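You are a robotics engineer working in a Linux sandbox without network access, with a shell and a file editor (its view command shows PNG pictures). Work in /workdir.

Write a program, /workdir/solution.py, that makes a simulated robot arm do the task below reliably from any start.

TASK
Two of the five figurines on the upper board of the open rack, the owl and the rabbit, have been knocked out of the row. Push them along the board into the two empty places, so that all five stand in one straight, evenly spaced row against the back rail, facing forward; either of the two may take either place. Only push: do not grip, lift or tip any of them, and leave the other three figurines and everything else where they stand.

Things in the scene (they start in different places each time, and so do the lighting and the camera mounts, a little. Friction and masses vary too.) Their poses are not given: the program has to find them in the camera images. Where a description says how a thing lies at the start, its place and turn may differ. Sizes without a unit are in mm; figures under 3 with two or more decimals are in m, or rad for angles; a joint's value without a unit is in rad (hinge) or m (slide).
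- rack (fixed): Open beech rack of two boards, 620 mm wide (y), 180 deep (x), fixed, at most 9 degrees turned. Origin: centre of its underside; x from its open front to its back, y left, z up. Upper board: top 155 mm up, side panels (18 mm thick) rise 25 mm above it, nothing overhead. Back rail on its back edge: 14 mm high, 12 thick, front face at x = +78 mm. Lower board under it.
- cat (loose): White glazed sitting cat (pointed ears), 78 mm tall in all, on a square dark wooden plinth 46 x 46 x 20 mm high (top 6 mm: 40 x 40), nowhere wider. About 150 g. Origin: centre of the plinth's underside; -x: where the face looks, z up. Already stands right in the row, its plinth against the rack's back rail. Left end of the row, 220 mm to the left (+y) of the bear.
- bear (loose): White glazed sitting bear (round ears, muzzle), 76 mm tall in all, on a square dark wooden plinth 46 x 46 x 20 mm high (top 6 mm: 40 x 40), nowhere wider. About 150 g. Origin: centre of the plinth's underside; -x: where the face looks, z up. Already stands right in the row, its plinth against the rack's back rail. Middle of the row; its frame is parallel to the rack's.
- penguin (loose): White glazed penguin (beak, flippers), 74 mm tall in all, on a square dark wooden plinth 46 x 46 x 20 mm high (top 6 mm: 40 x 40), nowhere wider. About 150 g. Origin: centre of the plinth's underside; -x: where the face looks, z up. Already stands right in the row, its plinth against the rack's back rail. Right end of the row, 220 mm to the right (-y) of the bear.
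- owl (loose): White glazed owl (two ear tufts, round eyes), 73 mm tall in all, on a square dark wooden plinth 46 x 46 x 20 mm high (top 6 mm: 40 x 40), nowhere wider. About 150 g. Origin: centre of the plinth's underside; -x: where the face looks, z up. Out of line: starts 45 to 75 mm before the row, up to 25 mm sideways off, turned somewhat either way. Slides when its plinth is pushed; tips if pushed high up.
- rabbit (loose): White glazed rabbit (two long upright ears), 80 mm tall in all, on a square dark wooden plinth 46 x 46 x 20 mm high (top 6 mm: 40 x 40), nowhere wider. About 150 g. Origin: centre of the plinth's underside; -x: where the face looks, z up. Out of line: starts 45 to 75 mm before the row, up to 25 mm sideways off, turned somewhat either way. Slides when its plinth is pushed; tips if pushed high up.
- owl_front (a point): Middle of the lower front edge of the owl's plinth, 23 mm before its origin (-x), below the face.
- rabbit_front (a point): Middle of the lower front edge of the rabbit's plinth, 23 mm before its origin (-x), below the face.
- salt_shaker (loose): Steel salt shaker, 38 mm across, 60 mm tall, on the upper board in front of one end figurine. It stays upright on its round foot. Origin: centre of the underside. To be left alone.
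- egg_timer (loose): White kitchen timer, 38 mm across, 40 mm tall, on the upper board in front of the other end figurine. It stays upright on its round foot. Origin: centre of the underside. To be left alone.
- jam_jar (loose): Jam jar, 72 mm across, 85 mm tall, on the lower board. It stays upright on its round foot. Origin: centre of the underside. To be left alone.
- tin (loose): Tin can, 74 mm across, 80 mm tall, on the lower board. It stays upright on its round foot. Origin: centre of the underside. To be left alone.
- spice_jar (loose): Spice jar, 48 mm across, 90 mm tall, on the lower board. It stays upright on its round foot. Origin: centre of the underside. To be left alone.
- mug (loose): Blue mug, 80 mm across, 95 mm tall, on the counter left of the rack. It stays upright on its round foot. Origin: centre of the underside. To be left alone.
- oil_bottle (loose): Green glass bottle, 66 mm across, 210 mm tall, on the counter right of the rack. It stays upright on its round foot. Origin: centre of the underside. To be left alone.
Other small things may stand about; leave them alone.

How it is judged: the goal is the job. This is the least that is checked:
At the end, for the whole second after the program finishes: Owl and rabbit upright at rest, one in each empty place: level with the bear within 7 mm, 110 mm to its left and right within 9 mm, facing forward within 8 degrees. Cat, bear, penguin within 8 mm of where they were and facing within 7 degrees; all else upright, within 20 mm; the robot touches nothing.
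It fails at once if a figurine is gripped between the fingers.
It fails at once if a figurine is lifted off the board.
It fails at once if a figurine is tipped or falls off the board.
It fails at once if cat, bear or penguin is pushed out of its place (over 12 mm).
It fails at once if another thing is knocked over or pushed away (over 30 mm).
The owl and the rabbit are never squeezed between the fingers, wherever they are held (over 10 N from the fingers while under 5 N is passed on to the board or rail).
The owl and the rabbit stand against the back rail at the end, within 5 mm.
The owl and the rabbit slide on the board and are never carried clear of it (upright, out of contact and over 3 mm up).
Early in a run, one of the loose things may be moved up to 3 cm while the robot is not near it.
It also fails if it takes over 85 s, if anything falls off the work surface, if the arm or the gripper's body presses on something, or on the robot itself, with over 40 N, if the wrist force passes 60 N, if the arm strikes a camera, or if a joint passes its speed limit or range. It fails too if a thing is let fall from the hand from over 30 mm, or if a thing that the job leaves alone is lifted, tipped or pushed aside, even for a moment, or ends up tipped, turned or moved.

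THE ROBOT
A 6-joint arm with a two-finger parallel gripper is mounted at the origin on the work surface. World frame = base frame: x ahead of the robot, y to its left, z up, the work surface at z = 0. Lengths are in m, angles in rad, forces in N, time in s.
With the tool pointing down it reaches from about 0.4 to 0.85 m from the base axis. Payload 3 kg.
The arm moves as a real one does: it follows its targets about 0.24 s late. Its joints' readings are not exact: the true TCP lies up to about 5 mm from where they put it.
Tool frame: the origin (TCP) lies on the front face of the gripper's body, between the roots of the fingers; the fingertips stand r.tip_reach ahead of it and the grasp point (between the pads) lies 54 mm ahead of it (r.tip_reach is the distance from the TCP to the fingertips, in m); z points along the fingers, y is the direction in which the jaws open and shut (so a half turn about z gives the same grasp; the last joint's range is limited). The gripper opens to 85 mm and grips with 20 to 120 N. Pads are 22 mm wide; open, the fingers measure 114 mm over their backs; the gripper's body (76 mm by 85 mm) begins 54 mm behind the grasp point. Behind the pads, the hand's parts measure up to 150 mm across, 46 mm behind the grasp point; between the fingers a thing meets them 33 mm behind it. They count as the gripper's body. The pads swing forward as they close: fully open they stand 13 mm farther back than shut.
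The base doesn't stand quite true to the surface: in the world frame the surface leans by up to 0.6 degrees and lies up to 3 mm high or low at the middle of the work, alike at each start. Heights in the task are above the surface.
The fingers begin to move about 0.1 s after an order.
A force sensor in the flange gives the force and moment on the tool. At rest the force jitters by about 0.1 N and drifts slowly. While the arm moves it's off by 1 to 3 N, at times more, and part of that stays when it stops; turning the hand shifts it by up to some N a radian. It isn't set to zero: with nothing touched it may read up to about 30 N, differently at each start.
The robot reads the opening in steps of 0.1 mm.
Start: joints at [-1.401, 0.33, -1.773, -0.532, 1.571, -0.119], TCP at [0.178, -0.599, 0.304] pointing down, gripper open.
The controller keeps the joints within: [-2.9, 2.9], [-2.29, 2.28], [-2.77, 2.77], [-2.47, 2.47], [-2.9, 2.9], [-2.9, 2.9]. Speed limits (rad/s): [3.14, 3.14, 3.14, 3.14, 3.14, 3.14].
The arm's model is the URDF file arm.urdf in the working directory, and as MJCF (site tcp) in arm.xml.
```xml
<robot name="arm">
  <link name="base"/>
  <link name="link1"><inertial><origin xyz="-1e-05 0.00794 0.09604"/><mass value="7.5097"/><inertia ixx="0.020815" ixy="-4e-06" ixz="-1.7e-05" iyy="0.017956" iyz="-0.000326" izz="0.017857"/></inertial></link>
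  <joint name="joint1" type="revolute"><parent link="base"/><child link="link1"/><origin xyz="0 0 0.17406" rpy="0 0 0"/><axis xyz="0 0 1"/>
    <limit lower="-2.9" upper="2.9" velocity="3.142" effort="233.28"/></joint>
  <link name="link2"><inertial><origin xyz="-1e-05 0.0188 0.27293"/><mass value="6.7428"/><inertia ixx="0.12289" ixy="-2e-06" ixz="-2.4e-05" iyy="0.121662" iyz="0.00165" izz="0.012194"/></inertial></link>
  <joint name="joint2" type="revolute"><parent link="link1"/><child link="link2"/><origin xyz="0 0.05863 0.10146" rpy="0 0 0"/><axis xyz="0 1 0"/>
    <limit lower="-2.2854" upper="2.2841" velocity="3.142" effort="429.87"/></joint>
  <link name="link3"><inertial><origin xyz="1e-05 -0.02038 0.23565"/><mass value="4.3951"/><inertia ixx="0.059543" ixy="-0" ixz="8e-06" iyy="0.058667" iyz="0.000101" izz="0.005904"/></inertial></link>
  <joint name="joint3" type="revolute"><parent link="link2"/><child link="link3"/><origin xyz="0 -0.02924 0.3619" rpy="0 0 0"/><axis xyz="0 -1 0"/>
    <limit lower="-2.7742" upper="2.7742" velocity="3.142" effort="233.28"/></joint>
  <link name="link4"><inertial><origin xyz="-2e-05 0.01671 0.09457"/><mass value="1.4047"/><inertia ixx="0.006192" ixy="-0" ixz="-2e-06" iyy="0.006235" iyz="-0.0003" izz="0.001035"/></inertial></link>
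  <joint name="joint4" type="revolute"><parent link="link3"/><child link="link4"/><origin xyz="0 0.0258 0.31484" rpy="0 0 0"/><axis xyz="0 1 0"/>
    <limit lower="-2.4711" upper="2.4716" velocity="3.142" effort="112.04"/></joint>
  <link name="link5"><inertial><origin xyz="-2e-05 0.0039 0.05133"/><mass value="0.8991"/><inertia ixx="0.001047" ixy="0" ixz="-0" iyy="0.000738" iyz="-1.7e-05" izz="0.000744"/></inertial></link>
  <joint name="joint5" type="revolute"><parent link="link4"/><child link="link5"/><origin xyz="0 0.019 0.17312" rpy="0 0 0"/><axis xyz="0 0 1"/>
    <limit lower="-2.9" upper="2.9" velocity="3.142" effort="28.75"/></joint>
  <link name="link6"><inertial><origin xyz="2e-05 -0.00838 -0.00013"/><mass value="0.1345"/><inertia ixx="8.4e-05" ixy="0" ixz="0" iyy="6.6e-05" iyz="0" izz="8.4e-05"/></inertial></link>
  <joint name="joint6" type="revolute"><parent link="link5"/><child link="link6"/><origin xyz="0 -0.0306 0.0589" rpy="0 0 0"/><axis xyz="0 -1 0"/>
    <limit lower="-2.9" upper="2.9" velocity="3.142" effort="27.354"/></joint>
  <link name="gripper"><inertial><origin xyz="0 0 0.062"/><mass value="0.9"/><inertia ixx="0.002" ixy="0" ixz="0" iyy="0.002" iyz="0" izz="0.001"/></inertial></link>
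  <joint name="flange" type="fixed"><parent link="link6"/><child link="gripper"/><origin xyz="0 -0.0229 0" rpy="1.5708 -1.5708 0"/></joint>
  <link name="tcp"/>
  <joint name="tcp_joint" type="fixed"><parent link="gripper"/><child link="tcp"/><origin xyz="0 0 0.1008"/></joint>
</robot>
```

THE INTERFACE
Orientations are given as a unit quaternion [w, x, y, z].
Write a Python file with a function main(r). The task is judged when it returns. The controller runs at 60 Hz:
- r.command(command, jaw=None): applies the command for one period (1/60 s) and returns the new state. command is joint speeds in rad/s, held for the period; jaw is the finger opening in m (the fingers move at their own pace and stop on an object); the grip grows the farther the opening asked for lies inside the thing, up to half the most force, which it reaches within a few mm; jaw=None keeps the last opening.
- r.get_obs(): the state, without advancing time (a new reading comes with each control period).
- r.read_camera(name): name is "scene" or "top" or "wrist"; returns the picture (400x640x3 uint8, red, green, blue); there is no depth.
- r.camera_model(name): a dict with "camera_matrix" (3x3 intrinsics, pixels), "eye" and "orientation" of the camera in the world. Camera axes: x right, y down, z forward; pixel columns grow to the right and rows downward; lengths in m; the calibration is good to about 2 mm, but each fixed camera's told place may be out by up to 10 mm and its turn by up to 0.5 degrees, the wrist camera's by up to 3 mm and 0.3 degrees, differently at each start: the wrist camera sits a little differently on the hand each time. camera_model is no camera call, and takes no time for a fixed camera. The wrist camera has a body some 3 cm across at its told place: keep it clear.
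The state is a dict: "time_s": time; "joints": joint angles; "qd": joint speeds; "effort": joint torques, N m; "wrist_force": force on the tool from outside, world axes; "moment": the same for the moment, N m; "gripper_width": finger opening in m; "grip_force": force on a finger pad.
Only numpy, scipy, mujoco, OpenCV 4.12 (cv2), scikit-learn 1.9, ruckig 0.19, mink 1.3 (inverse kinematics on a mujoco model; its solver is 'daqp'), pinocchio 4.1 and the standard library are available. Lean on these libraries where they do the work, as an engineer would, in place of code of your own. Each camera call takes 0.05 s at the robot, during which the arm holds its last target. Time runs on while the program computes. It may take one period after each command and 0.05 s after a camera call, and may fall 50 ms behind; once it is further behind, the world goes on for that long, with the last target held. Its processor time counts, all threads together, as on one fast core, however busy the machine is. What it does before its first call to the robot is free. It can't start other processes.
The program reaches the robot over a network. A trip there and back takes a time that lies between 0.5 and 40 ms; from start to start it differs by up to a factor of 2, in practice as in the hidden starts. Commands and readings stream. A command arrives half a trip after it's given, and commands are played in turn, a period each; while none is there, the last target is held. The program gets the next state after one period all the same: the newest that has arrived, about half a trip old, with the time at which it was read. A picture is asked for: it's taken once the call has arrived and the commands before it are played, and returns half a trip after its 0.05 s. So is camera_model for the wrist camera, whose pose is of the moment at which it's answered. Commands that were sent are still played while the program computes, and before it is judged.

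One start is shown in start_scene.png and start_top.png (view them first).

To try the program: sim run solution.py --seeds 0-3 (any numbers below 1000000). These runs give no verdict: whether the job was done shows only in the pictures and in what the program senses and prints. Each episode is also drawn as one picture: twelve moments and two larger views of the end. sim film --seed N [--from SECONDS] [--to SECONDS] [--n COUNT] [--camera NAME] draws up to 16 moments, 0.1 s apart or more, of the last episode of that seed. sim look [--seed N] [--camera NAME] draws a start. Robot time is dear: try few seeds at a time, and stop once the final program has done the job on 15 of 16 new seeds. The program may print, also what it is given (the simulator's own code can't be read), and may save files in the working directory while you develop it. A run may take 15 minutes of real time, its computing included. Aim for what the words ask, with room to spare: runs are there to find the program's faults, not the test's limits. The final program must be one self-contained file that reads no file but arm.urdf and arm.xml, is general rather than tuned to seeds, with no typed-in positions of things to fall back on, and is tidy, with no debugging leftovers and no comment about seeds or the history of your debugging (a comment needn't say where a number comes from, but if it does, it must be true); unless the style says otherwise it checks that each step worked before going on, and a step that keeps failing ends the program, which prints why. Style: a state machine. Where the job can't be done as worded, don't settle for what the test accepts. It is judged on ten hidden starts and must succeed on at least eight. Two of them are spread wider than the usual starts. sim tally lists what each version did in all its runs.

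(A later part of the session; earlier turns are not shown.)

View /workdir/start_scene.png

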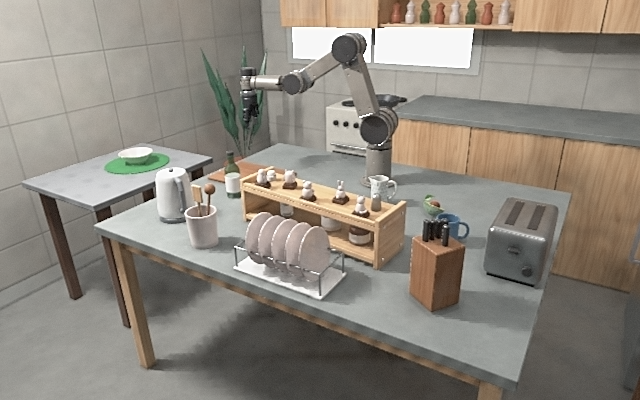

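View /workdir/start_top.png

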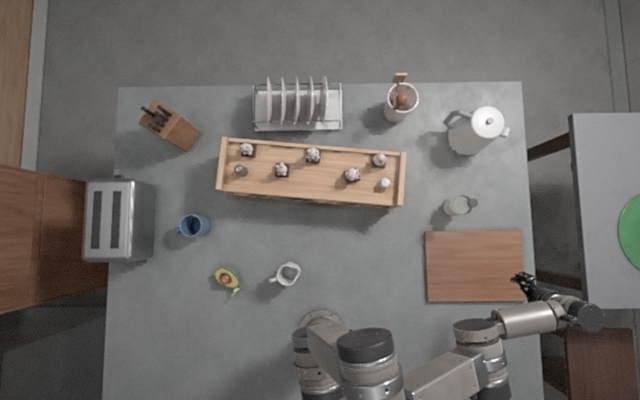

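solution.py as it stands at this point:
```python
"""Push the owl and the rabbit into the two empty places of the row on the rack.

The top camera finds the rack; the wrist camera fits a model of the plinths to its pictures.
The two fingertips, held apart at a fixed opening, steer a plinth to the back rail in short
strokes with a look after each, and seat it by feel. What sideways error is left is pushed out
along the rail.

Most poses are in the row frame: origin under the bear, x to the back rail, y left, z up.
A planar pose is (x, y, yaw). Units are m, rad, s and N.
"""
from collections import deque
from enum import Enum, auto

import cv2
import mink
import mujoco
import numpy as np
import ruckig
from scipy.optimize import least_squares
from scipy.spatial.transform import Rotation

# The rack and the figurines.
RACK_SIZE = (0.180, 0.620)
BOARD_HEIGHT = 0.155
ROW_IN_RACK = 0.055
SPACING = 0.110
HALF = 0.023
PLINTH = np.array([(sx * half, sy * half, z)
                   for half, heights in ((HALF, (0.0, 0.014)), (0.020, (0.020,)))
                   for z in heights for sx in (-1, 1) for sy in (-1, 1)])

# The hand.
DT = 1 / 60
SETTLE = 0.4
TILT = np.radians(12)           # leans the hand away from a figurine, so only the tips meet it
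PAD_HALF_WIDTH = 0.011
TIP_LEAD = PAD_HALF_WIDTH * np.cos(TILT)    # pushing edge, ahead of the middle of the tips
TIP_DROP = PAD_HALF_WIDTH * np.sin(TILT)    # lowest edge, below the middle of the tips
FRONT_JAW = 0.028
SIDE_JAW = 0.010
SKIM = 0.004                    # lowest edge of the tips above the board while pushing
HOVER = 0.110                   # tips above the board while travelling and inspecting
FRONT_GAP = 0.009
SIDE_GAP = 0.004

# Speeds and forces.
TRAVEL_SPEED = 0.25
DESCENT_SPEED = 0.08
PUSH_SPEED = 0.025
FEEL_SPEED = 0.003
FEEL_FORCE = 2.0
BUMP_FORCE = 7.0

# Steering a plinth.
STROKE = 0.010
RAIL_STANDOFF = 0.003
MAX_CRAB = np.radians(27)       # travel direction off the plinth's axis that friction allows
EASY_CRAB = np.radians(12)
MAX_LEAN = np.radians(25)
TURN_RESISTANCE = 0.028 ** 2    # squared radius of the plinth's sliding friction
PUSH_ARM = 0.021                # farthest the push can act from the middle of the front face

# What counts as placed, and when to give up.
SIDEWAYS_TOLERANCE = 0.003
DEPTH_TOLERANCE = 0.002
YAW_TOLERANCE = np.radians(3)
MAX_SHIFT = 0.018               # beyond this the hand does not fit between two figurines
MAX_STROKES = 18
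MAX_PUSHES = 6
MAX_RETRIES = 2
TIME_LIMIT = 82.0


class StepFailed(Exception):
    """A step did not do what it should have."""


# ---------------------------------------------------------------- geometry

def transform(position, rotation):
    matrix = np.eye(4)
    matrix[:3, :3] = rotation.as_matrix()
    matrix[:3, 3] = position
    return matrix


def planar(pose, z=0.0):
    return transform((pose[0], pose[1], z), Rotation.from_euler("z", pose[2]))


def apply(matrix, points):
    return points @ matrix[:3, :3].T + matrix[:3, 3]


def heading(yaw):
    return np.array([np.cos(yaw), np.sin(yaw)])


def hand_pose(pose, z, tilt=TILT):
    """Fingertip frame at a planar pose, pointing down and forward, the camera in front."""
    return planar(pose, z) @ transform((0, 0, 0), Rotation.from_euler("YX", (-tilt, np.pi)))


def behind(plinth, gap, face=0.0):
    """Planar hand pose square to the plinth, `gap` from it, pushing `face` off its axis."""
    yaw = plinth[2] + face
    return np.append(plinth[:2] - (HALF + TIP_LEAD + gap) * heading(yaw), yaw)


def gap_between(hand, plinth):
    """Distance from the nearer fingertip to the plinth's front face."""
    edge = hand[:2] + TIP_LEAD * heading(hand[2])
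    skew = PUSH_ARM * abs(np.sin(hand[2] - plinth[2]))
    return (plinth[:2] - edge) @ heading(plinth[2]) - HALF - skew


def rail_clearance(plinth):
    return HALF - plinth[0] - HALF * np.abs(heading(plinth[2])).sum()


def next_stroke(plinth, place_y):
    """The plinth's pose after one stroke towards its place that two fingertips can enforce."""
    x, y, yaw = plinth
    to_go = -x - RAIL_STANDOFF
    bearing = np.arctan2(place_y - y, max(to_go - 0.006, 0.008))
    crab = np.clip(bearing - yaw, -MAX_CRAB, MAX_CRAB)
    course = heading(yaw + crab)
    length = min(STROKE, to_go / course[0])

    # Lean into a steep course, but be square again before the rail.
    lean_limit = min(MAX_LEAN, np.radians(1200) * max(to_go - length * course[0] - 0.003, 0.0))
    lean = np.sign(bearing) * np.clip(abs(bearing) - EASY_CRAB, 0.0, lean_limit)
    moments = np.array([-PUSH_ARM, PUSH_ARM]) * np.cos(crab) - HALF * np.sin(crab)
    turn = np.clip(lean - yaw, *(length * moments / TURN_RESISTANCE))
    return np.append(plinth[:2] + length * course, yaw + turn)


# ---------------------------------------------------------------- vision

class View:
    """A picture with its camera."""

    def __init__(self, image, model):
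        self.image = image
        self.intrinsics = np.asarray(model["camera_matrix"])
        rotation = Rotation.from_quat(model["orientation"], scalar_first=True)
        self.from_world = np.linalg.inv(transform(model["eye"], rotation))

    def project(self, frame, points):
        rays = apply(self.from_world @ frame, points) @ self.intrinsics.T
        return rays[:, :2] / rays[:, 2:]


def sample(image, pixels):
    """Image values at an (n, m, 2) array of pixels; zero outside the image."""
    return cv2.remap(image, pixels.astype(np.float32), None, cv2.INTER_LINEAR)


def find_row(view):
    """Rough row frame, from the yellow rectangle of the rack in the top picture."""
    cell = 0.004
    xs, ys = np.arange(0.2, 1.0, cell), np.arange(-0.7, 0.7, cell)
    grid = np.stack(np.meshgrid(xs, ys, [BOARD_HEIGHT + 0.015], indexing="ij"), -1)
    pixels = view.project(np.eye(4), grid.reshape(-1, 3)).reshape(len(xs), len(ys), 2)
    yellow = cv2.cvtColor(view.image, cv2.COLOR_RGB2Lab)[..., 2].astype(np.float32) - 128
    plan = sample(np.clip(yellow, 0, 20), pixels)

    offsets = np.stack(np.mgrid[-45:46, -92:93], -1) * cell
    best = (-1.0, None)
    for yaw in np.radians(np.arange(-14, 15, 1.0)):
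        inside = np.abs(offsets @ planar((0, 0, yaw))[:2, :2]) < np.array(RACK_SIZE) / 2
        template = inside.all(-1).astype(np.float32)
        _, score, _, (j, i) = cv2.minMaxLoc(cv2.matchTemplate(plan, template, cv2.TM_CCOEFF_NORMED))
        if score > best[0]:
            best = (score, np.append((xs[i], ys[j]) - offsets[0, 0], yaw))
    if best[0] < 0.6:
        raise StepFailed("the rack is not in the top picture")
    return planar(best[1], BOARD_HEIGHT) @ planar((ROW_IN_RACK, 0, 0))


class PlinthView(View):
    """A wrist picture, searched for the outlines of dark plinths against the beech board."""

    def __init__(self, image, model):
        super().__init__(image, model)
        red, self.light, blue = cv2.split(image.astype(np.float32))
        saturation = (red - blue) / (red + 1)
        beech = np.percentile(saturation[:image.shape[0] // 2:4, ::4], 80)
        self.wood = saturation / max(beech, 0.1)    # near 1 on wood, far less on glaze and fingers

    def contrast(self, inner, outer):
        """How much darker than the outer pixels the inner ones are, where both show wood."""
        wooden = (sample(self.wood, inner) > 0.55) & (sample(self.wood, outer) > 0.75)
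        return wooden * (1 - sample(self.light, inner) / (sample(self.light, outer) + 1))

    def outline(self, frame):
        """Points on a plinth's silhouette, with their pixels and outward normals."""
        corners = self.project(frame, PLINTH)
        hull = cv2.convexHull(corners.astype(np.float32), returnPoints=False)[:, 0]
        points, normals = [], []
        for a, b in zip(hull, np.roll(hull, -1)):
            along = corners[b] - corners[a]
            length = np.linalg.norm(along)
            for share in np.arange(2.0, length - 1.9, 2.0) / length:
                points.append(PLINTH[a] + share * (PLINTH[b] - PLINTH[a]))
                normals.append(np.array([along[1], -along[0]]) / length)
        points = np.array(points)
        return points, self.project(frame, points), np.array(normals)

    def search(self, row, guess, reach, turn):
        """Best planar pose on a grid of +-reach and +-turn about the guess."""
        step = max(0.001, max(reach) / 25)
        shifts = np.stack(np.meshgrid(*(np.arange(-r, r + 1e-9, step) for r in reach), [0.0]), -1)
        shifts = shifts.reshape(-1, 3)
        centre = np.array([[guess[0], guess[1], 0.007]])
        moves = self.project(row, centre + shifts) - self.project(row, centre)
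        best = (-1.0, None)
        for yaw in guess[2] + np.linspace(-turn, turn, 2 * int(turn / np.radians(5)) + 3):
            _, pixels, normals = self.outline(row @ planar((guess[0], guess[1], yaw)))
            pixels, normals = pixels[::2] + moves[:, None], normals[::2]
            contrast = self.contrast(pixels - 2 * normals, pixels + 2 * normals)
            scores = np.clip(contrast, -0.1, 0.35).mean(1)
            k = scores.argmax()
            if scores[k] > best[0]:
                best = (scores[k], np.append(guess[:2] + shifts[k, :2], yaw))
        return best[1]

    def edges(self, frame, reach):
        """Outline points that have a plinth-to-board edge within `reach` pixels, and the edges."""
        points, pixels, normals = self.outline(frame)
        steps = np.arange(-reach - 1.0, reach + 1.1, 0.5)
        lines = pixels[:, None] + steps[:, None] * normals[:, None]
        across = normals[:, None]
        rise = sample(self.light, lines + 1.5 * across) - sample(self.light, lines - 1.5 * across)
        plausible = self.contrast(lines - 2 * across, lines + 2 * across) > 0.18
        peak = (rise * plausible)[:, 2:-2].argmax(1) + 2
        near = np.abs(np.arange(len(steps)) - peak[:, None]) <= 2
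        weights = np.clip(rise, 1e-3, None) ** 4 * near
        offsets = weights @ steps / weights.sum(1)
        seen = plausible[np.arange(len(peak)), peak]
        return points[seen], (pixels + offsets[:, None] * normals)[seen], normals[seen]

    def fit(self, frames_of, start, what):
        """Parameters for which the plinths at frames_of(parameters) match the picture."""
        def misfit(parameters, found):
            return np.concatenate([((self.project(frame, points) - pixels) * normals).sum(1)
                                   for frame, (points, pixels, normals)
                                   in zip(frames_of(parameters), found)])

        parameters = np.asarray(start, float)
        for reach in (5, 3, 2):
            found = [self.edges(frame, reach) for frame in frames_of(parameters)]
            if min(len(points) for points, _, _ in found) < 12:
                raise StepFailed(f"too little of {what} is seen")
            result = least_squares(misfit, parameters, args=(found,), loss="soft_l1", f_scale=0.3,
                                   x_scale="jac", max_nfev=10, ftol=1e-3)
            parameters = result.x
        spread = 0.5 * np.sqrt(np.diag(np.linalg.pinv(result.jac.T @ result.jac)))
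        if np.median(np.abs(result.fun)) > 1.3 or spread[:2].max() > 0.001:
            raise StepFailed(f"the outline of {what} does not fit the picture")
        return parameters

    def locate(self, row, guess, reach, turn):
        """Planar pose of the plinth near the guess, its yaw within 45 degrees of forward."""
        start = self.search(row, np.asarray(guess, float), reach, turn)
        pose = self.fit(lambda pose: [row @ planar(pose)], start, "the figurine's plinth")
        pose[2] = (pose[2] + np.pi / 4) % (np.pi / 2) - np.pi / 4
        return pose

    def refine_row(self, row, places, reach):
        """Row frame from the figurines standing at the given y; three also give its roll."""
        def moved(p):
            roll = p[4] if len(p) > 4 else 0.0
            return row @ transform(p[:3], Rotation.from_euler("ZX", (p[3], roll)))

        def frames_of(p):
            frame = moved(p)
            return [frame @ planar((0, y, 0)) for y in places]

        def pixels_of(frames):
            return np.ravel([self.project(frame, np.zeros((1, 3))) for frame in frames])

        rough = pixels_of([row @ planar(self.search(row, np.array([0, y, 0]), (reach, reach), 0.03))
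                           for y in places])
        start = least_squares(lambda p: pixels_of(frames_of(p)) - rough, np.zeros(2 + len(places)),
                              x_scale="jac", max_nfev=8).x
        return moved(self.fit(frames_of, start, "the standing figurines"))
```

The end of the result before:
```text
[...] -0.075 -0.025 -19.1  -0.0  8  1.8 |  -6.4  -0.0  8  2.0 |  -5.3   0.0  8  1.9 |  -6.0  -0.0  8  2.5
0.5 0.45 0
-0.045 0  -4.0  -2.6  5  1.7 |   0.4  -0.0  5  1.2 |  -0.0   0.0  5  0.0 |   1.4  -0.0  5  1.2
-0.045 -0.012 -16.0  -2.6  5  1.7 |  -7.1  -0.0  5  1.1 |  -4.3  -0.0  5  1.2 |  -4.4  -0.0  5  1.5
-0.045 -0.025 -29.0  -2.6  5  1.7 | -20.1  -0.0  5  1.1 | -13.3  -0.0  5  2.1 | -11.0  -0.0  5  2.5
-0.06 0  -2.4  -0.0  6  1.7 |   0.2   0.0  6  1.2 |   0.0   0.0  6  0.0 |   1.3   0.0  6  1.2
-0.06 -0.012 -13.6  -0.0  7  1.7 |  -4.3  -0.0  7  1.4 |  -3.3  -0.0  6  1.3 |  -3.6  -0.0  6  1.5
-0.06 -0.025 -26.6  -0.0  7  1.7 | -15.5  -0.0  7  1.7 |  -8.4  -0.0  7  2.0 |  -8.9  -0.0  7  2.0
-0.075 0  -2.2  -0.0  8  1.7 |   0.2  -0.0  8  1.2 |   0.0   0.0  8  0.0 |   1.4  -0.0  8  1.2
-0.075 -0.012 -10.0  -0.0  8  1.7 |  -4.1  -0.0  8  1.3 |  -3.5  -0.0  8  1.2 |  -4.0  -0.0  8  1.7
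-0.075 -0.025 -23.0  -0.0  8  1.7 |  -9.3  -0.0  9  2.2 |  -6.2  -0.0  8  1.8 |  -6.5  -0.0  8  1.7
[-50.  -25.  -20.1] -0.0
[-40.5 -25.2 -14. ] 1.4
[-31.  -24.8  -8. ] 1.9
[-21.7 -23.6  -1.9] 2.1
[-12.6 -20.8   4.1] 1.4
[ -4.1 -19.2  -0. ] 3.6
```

```bash
cd /workdir; sed -i 's/np.median(np.abs(result.fun)) > 0.6 or/np.median(np.abs(result.fun)) > 1.3 or/' solution.py; cp solution.py dev/head.py; cat > dev/arm_part.py <<'E'


# ---------------------------------------------------------------- arm

class Arm:
    """Moves the middle of the fingertips; keeps the joint target and the recent wrist forces."""

    def __init__(self, robot):
        model = mujoco.MjModel.from_xml_path("arm.xml")
        self.configuration = mink.Configuration(model)
        self.task = mink.FrameTask("tcp", "site", position_cost=1.0, orientation_cost=0.3)
        self.limits = [mink.ConfigurationLimit(model, min_distance_from_limits=0.02)]
        self.robot = robot
        self.tips = planar((0, 0, 0), robot.tip_reach)
        self.state = robot.get_obs()
        self.target = np.array(self.state["joints"])
        self.jaw = None
        self.forces = deque([self.state["wrist_force"]], maxlen=40)

    def pose(self, joints=None):
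        """World pose of the fingertips, by default at the joint target."""
        self.configuration.update(self.target if joints is None else joints)
        return self.configuration.get_transform_frame_to_world("tcp", "site").as_matrix() @ self.tips

    def solve(self, pose):
        self.configuration.update(self.target)
        self.task.set_target(mink.SE3.from_matrix(pose @ np.linalg.inv(self.tips)))
        for _ in range(60):
            step = mink.solve_ik(self.configuration, [self.task], 1.0, "daqp", 1e-8,
                                 limits=self.limits)
            self.configuration.integrate_inplace(step, min(1.0, 0.2 / (np.abs(step).max() + 1e-9)))
            if np.abs(self.task.compute_error(self.configuration)).max() < 5e-5:
                return self.configuration.q
        raise StepFailed("a hand pose is out of reach")

    def step(self, joints):
        speeds = np.clip((joints - self.target) / DT, -2.0, 2.0)
        self.state = self.robot.command(speeds, self.jaw)
        self.target = self.target + speeds * DT
        self.forces.append(self.state["wrist_force"])

    def settle(self, duration=SETTLE):
        for _ in range(round(duration / DT)):
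            self.step(self.target)

    def force_change(self):
        """The wrist force less its recent level, which takes out the sensor's drift."""
        forces = np.array(self.forces)
        return forces[-2:].mean(0) - np.median(forces[:30], axis=0)

    @staticmethod
    def profile(distances, speeds):
        """Shares of a smooth rest-to-rest move, one per period, within all the speed limits."""
        rate = 1 / max(np.max(np.divide(distances, speeds)), 0.05)
        request = ruckig.InputParameter(1)
        request.current_position, request.target_position = [0.0], [1.0]
        request.max_velocity, request.max_acceleration, request.max_jerk = [rate], [5 * rate], [60 * rate]
        trajectory = ruckig.Trajectory(1)
        ruckig.Ruckig(1).calculate(request, trajectory)
        return [trajectory.at_time(t)[0][0] for t in np.arange(DT, trajectory.duration + DT, DT)]

    def swing(self, pose):
        """Joint-space move through free air."""
        start, change = self.target, self.solve(pose) - self.target
        for share in self.profile(np.abs(change), 0.9):
            self.step(start + share * change)

    def line(self, pose, speed):
        """Joint targets along a straight line to the pose."""
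        start = self.pose()
        shift = pose[:3, 3] - start[:3, 3]
        rotation = Rotation.from_matrix(start[:3, :3])
        turn = (Rotation.from_matrix(pose[:3, :3]) * rotation.inv()).as_rotvec()
        limits = (speed, min(1.2, speed / 0.04))
        for share in self.profile(np.linalg.norm([shift, turn], axis=1), limits):
            yield self.solve(transform(start[:3, 3] + share * shift,
                                       Rotation.from_rotvec(share * turn) * rotation))

    def move(self, pose, speed=TRAVEL_SPEED):
        for joints in self.line(pose, speed):
            self.step(joints)

    def guarded(self, joint_targets, pressed):
        """Follow the targets and settle. If pressed(force change) holds, let go at once.

        Returns the fingertip pose at the contact, or None if there was none.
        """
        trail = deque([self.target], maxlen=30)
        held = (self.target for _ in range(round(SETTLE / DT)))
        for joints in chain(joint_targets, held):
            if not np.array_equal(joints, self.target):
                trail.append(self.target)
            self.step(joints)
            if pressed(self.force_change()):
                contact = self.pose(self.state["joints"])
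                for _ in range(4):
                    self.step(self.target + 0.5 * (trail[0] - self.target))
                return contact
        return None

    def move_gently(self, pose, speed):
        """Straight move near things, ending at rest; fails on any hard contact."""
        bump = self.guarded(self.line(pose, speed), lambda f: np.linalg.norm(f) > BUMP_FORCE)
        if bump is not None:
            raise StepFailed("the hand bumped into something")

    def feel(self, direction, distance):
        """Creep along a world direction until something resists; the contact pose, or None."""
        goal = self.pose()
        goal[:3, 3] += distance * direction
        return self.guarded(self.line(goal, FEEL_SPEED), lambda f: -f @ direction > FEEL_FORCE)

    def look(self):
        return PlinthView(self.robot.read_camera("wrist"), self.robot.camera_model("wrist"))
E
sed -i 's/^from enum import Enum, auto/&\nfrom itertools import chain/' dev/head.py
cat dev/head.py dev/arm_part.py - > dev/p2.py <<'E'
import pickle,os
def main(r):
    np.set_printoptions(precision=1,suppress=True)
    a=Arm(r); top=(r.read_camera('top'),r.camera_model('top')); row=find_row(View(*top))
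    a.jaw=0.; a.move(planar((0,0,0),.12)@a.pose()); a.swing(row@hand_pose((-.07,0,0),.2)); a.settle(.5)
    sh=(r.read_camera('wrist'),r.camera_model('wrist'))
    pickle.dump((top,sh),open('dev/s_%d.pkl'%int(abs(top[1]['eye'][1]*1e7)),'wb'))
    v=PlinthView(*sh); r0=row; row=v.refine_row(row,(-.22,0,.22),.03)
    print(row[:3,3]*1e3,(row-r0)[:3,3]*1e3,Rotation.from_matrix(row[:3,:3]).as_euler('ZYX',degrees=True),*[v.locate(row,(-.06,s*.11,0),(.06,.06),.78)*[1e3,1e3,57.3] for s in (1,-1)])
E
sim run dev/p2.py --seeds 2-11 | grep -v -e printed -e drawn -e peaks
```

```text
seed 2: ran (4.65 s, 0.34 s of it while the program computed)
    [563.9 -24.6 163.2] [-2.7  6.1  8.2] [-6.6  0.  -0.2] [-55.6 105.9  -8.6] [ -49.4 -114.1   26.1]
seed 3: ran (4.88 s, 0.33 s of it while the program computed)
    [588.1  81.7 165.5] [ 5.1  4.8 10.5] [1.9 0.  0.1] [-58.1 121.1 -10.6] [ -56.1 -100.1  -25.2]
seed 4: ran (4.91 s, 0.34 s of it while the program computed)
    [585.4  64.7 162.3] [10.9 -3.6  7.3] [-6.6  0.  -0.1] [-53.1 139.8  10.1] [ -47.9 -125.4   24. ]
seed 5: ran (4.61 s, 0.34 s of it while the program computed)
    [656.5 -65.7 163.4] [13.6 -1.9  8.4] [-3.3  0.  -0.1] [-46.6 129.6   2.8] [ -61.2 -101.5   -5.8]
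seed 6: ran (4.75 s, 0.34 s of it while the program computed)
    [630.5  22.2 166.5] [ 7.5  8.1 11.5] [-1.6  0.  -0.1] [-46.8 125.6   6.4] [-70.7 -94.  -23.6]
seed 7: ran (4.79 s, 0.34 s of it while the program computed)
    [522.4  46.1 164.5] [ 7.5 17.9  9.5] [-4.1  0.  -0.4] [-62.1 109.5  25.2] [ -51.8 -104.6  -14.2]
seed 8: ran (4.55 s, 0.33 s of it while the program computed)
    [578.5 -43.5 164.5] [3.7 3.8 9.5] [ 5.3  0.  -0.3] [-69.6 125.1  21.2] [ -58.6 -106.   -13.6]
seed 9: ran (4.73 s, 0.34 s of it while the program computed)
    [646.7  27.7 165.6] [-0.2 11.9 10.6] [ 5.3  0.  -0.3] [-50.4 133.4 -10. ] [ -54.4 -119.9   -9.5]
seed 10: ran (4.84 s, 0.35 s of it while the program computed)
    [611.8  28.3 162.7] [  9.1 -13.9   7.7] [-5.4  0.   0.1] [-54.  126.  -13.9] [ -53.8 -128.   -17. ]
seed 11: ran (4.76 s, 0.37 s of it while the program computed)
    [620.5   7.4 163. ] [18.1 15.1  8. ] [-7.7  0.  -0.5] [-67.1  90.8   8.8] [-60.2 -94.8  25.8]
10 run
```

```bash
cd /workdir; cat > dev/v2.py <<'E'
import sys,pickle,glob; sys.path.insert(0,'.')
from solution import *
o=[]
for f in sorted(glob.glob('dev/s_*.pkl')):
    top,sh=pickle.load(open(f,'rb')); v=PlinthView(*sh); row=v.refine_row(find_row(View(*top)),(-.22,0,.22),.03)
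    xs,ys=np.arange(.05,-.16,-.00075),np.arange(.33,-.33,-.00075)
    g=np.stack(np.meshgrid(xs,ys,[0.],indexing='ij'),-1)
    im=sample(v.image,v.project(row,g.reshape(-1,3)).reshape(len(xs),len(ys),2))[...,::-1].copy()
    for y in (-.22,-.2,.2,.22): im[::4,int((.33-y)/.00075)]=(255,0,0)
    for x in (-.05,-.1): im[int((.05-x)/.00075),::4]=(255,0,0)
    o.append(im)
cv2.imwrite('dev/t.png',np.vstack([np.hstack(o[i:i+2]) for i in range(0,10,2)]))
E
python3 dev/v2.py
```

View /workdir/dev/t.png

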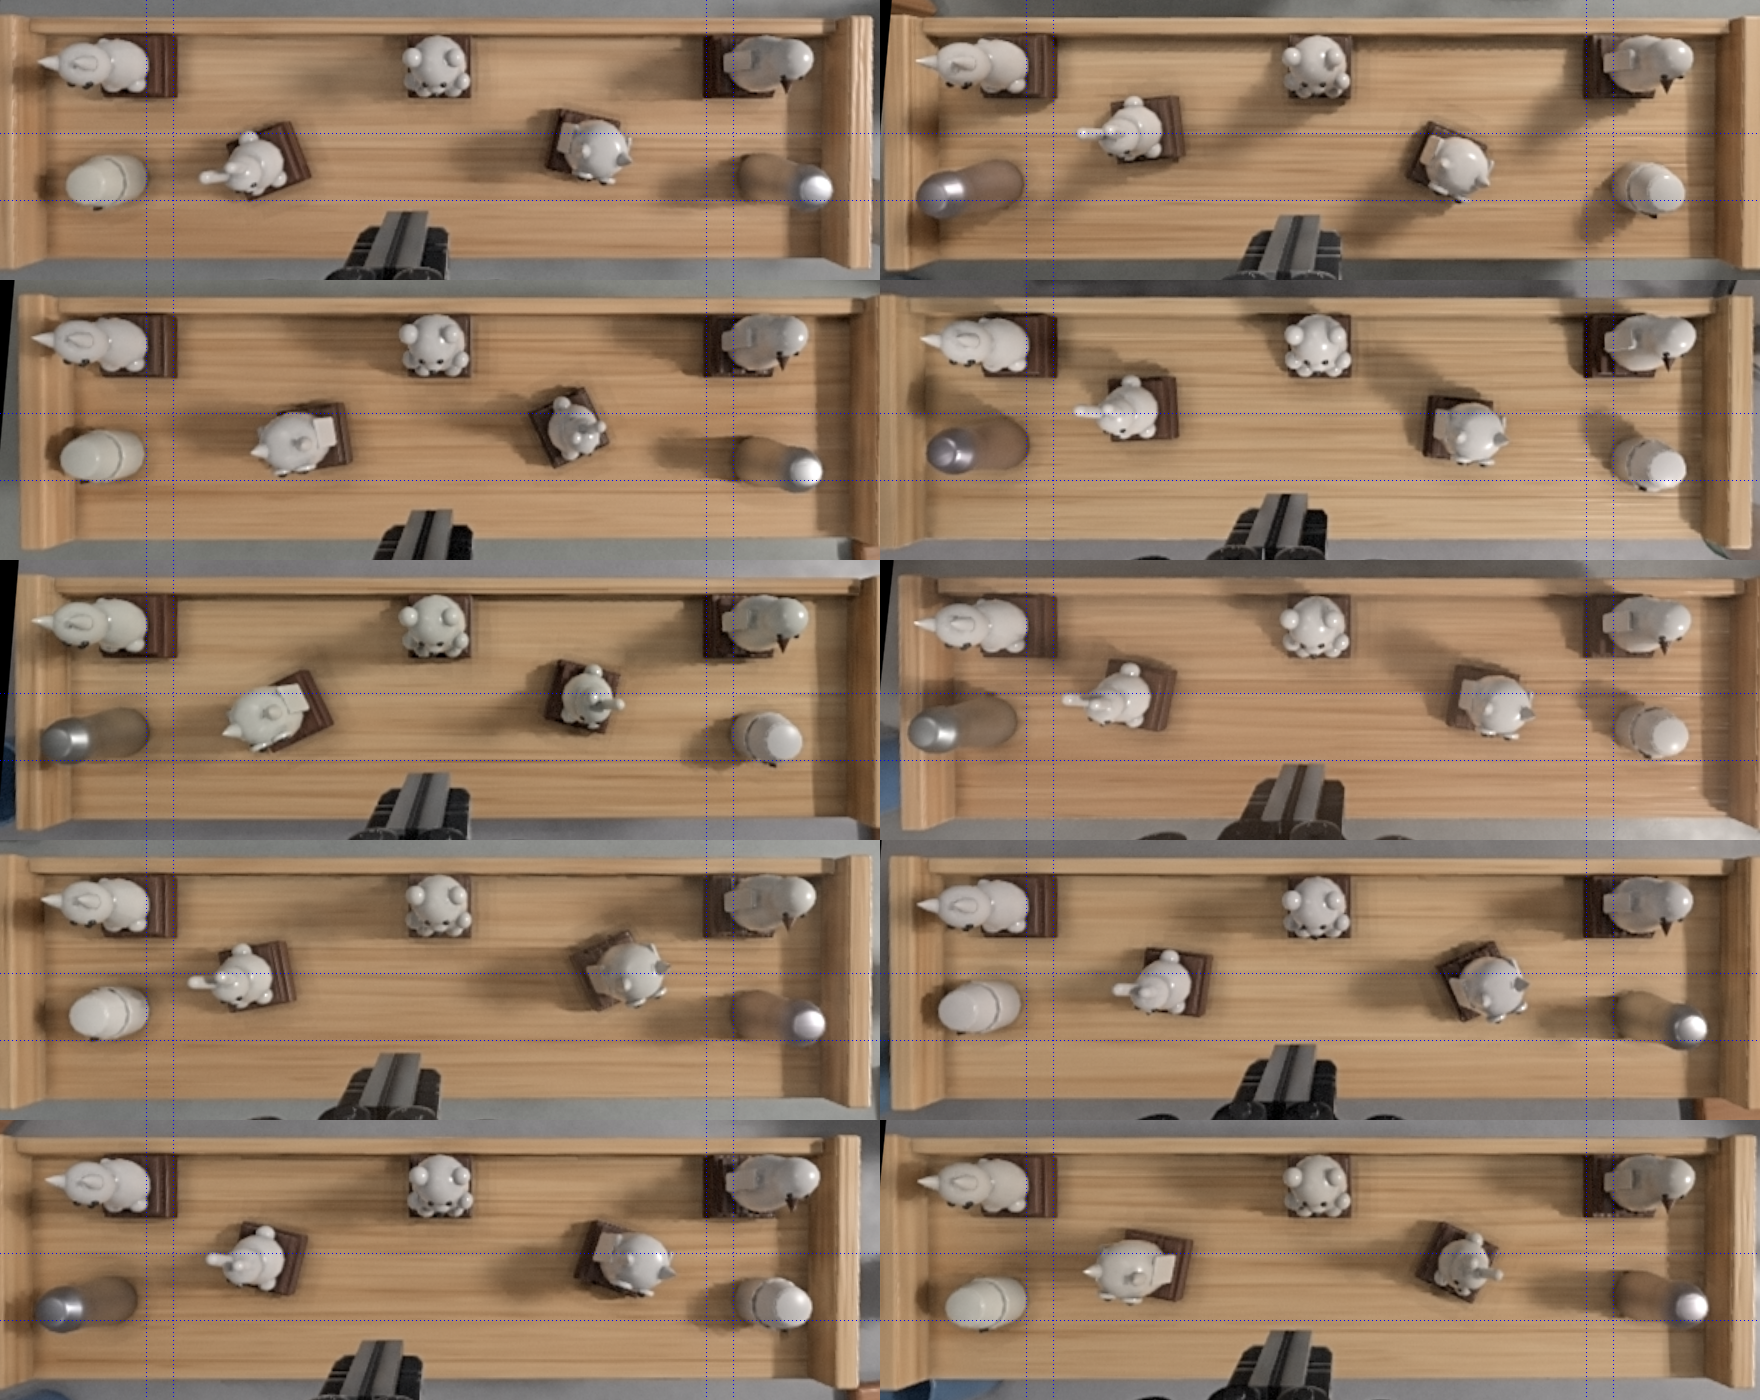

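```bash
cd /workdir; cat > dev/cl.py <<'E'
import sys,pickle,glob; sys.path.insert(0,'.'); sys.path.insert(0,'dev')
from p2 import *
def hand_points(jaw):
    pts=[]
    for d in np.arange(0,.1,.004):
        secs=[(.011,jaw/2+np.interp(d,(.012,.018),(.008,.015)))] if d<.04 else [(.0195,jaw/2+.016),(.0135,jaw/2+np.interp(d,(.04,.088),(.027,.063)))]
        if d>=.088: secs.append((.038,.043))
        for t,w in secs:
            u=np.linspace(-1,1,15)
            for s in (-1,1): pts+= [np.c_[u*t,0*u+s*w,0*u-d],np.c_[0*u+s*t,u*w,0*u-d]]
    return np.vstack(pts)
H=hand_points(.002)
def clr(P,cyl):
    return min(np.hypot(np.clip(np.hypot(P[:,0]-x,P[:,1]-y)-r,0,None),np.clip(P[:,2]-h,0,None)).min() for x,y,r,h in cyl)
cyl=[(0,y,r,h) for y in (0,.22) for r,h in ((.030,.02),(.023,.045),(.018,.078))]+[(-.08,.238,.019,.06)]
def side(p,roll,dy,tilt=12):
    s=np.sign(.11-p[1]); yaw=s*(np.pi/2-np.radians(dy))
    reach=HALF*np.abs(heading(p[2]-yaw)).sum()
    M=planar(np.r_[p[:2]-(reach+TIP_LEAD+.004)*heading(yaw),yaw],.008)@transform((0,0,0),Rotation.from_euler('XYX',(-s*np.radians(roll),-np.radians(tilt),np.pi)))
    return M
print(side(np.array([-.05,.09,0]),15,0)[:3,2])
for x in (0,-.035,-.045,-.06,-.075):
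  for e in (-.045,-.035,-.025,-.012,.012,.025,.035,.045):
    print(x,e,' | '.join(' '.join('%3.0f'%(1e3*clr(apply(side(np.array([x,.11+e,np.radians(a)]),r,dy),H),cyl)) for a in (0,25)) for r,dy in((0,0),(15,0),(22,0),(30,0),(15,25),(22,-15))))
class R:
    tip_reach=.0726
    def get_obs(s): return dict(joints=np.array([0,.3,-2.2,-1.2,1.57,0]),wrist_force=np.zeros(3))
a=Arm(R())
for tilt in (22,15,12,8,4):
    for x in np.arange(.5,.3,-.005):
        try: q=a.solve(hand_pose((x,0,0),.165,np.radians(tilt)))
        except StepFailed: print(tilt,x,q.round(2)); break
o=[]
for f in sorted(glob.glob('dev/s_*.pkl')):
    top,sh=pickle.load(open(f,'rb')); v=PlinthView(*sh); r0=find_row(View(*top)); row=v.refine_row(r0,(-.22,0,.22),.03)
    xs,ys=np.arange(.05,-.16,-.0015),np.arange(.33,-.33,-.0015)
    g=np.stack(np.meshgrid(xs,ys,[0.02],indexing='ij'),-1)
    o.append(np.hstack([sample(w.image,w.project(r,g.reshape(-1,3)).reshape(len(xs),len(ys),2))[...,::-1] for w,r in ((View(*top),r0),(v,row))]))
cv2.imwrite('dev/t.png',np.vstack([np.hstack(o[i:i+2]) for i in range(0,10,2)]))
E
python3 dev/cl.py
```

View /workdir/dev/t.png

```text
[ 0.25316323  0.20791169 -0.94481803]
0 -0.045   0   0 |   0   0 |   0   0 |   0   0 |   0   0 |   0   0
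0 -0.035   0   0 |   0   0 |   0   0 |   0   0 |   0   0 |   0   0
0 -0.025   0   0 |   0   0 |   0   0 |   0   0 |   0   0 |   0   0
0 -0.012   7   0 |   6   1 |   7   2 |   9   3 |   3   2 |   0   0
0 0.012   7   0 |   6   1 |   7   2 |   2   0 |   3   9 |   0   0
0 0.025   0   0 |   0   0 |   0   0 |   0   0 |   0   0 |   0   0
0 0.035   0   0 |   0   0 |   0   0 |   0   0 |   0   0 |   0   0
0 0.045   0   0 |   0   0 |   0   0 |   0   0 |   0   0 |   0   0
-0.035 -0.045   0   0 |   0   0 |   0   0 |   1   0 |  15  15 |   0   0
-0.035 -0.035   0   0 |   0   0 |   2   0 |   7   2 |  17  18 |   0   0
-0.035 -0.025   1   0 |   4   0 |   8   3 |  15   9 |  20  20 |   1   2
-0.035 -0.012   8   6 |  15   9 |  19  12 |  24  19 |  24  24 |  10  10
-0.035 0.012   8   6 |  15   9 |  11   8 |   9   4 |  24  25 |   4   4
-0.035 0.025   1   0 |   4   0 |   7   3 |   3   2 |  17  19 |   0   0
-0.035 0.035   0   0 |   0   0 |   2   0 |   2   0 |   8  16 |   0   0
-0.035 0.045   0   0 |   0   0 |   0   0 |   0   0 |   0   7 |   0   0
-0.045 -0.045   0   0 |   0   0 |   7   7 |  10   7 |  23  24 |   0   0
-0.045 -0.035   0   0 |   1   0 |   9   7 |  15  11 |  26  26 |   0   0
-0.045 -0.025   1   0 |   8   3 |  15  10 |  21  16 |  29  29 |   7   8
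-0.045 -0.012   8   6 |  18  12 |  24  18 |  31  25 |  33  33 |  14  14
-0.045 0.012   8   6 |  18  12 |  15  12 |  13   9 |  27  32 |   4   4
-0.045 0.025   1   0 |   8   3 |  11   6 |   7   5 |  14  22 |   0   0
-0.045 0.035   0   0 |   1   0 |   3   0 |   3   0 |   5  12 |   0   0
-0.045 0.045   0   0 |   0   0 |   0   0 |   0   0 |   0   3 |   0   0
-0.06 -0.045   0   0 |  12  13 |  22  22 |  24  22 |  37  38 |   5   6
-0.06 -0.035   0   0 |  13  12 |  23  22 |  28  24 |  40  40 |   8  10
-0.06 -0.025   2   0 |  18  14 |  26  24 |  33  29 |  42  43 |  15  16
-0.06 -0.012   8   6 |  26  21 |  33  29 |  41  36 |  46  46 |  20  20
-0.06 0.012   8   6 |  21  19 |  20  17 |  19  16 |  26  33 |   5   5
-0.06 0.025   2   0 |  14   7 |  14   7 |  14   7 |  14  21 |   0   0
-0.06 0.035   0   0 |   5   0 |   4   0 |   5   0 |   5  11 |   0   0
-0.06 0.045   0   0 |   0   0 |   0   0 |   0   0 |   0   1 |   0   0
-0.075 -0.045   3   4 |  26  27 |  36  36 |  38  37 |  51  52 |  20  20
-0.075 -0.035   4   3 |  27  26 |  37  36 |  41  39 |  53  53 |  21  22
-0.075 -0.025   8   5 |  29  27 |  39  37 |  45  42 |  56  56 |  26  27
-0.075 -0.012  17  12 |  36  32 |  45  41 |  53  48 |  59  60 |  29  29
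-0.075 0.012  17  12 |  25  20 |  25  21 |  26  21 |  24  31 |  11  10
-0.075 0.025   8   5 |  15   8 |  15   8 |  16   9 |  12  19 |   4   0
-0.075 0.035   4   0 |   5   0 |   6   0 |   6   0 |   3   9 |   0   0
-0.075 0.045   0   0 |   0   0 |   0   0 |   0   0 |   0   0 |   0   0
22 0.44499999999999995 [-0.2   0.43 -2.74 -1.98  1.65 -0.19]
15 0.4149999999999999 [-0.21  0.17 -2.75 -1.61  1.62 -0.2 ]
12 0.3999999999999999 [-0.21  0.05 -2.75 -1.44  1.61 -0.2 ]
8 0.3799999999999999 [-0.21 -0.09 -2.74 -1.22  1.6  -0.21]
4 0.34999999999999987 [-0.22 -0.26 -2.75 -0.99  1.59 -0.22]
```

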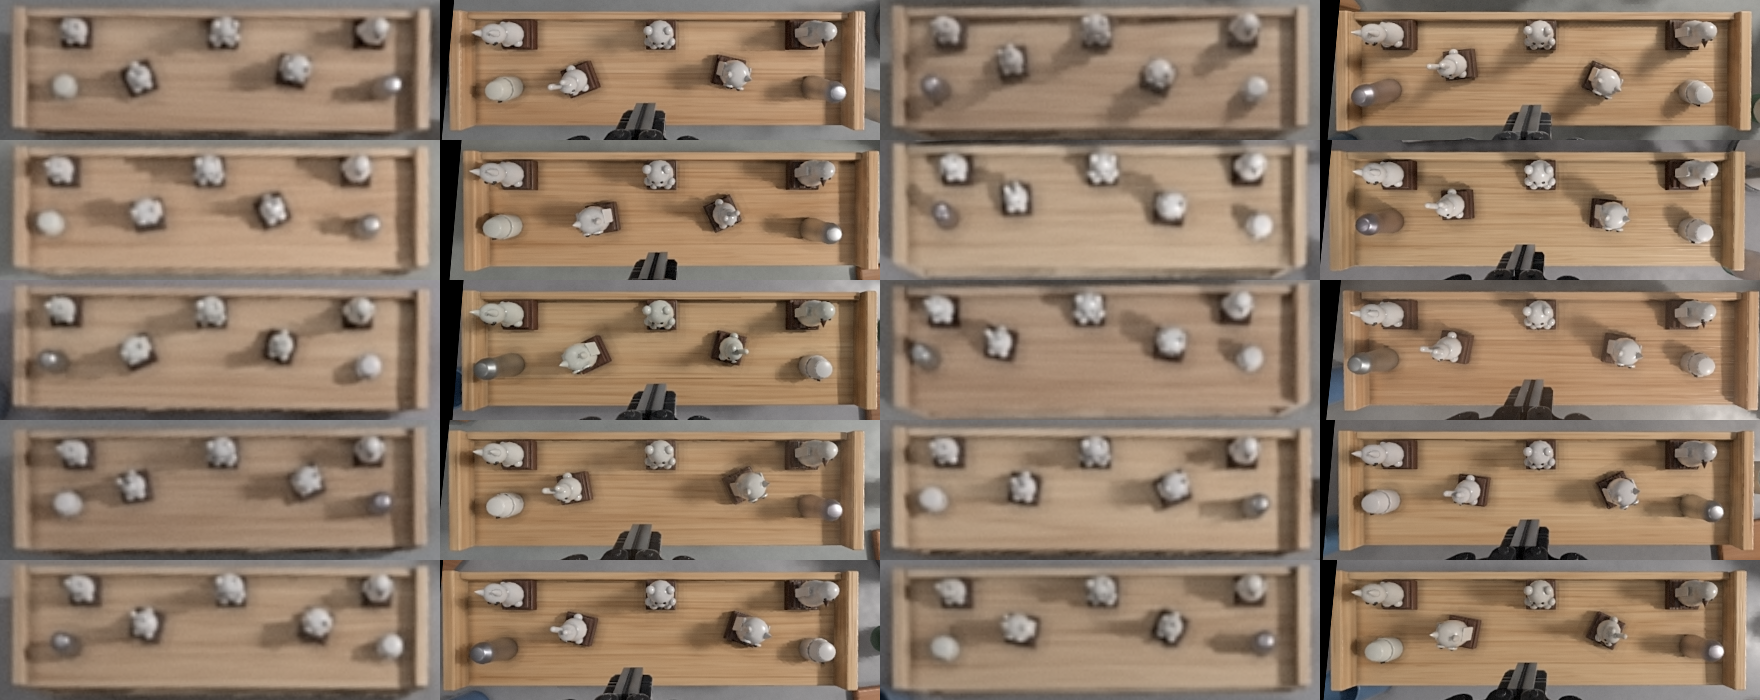

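```bash
cd /workdir; cat > dev/he.py <<'E'
import sys,pickle,glob; sys.path.insert(0,'.'); sys.path.insert(0,'dev')
from p2 import *
o=[]
for f in sorted(glob.glob('dev/s_*.pkl')):
    top,sh=pickle.load(open(f,'rb')); v=PlinthView(*sh); r0=find_row(View(*top))
    T=r0@hand_pose((-.07,0,0),.2)
    print((np.linalg.inv(v.from_world@T)[:3,3]*1e3).round(1), v.intrinsics[[0,0,1],[0,2,2]])
    P=v.project(T,np.array([[.011,.008,0],[.011,-.008,0],[.011,0,0],[.011,.008,-.02],[.011,-.008,-.02]]))
    im=cv2.resize(v.image[225:305,235:315,::-1],None,fx=4,fy=4,interpolation=cv2.INTER_CUBIC)
    for p in P: cv2.circle(im,tuple(((p-(235,225))*4+1.5).round().astype(int)),2,(0,0,255),-1)
    o.append(im)
cv2.imwrite('dev/t.png',np.vstack([np.hstack(o[i:i+5]) for i in range(0,10,5)]))
E
python3 dev/he.py
```

View /workdir/dev/t.png

```text
[  72.6   18.  -144.1] [309.23768174 318.77413666 199.88063112]
[  72.9   18.1 -144.1] [309.23768174 318.77413666 199.88063112]
[  72.9   17.9 -144.1] [309.23768174 318.77413666 199.88063112]
[  72.7   18.2 -144.1] [309.23768174 318.77413666 199.88063112]
[  72.9   17.8 -144.1] [309.23768174 318.77413666 199.88063112]
[  72.7   18.3 -144.2] [309.23768174 318.77413666 199.88063112]
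[  73.    17.8 -144.1] [309.23768174 318.77413666 199.88063112]
[  72.9   18.  -144.1] [309.23768174 318.77413666 199.88063112]
[  72.9   17.9 -144.1] [309.23768174 318.77413666 199.88063112]
[  72.9   17.9 -144.1] [309.23768174 318.77413666 199.88063112]
```

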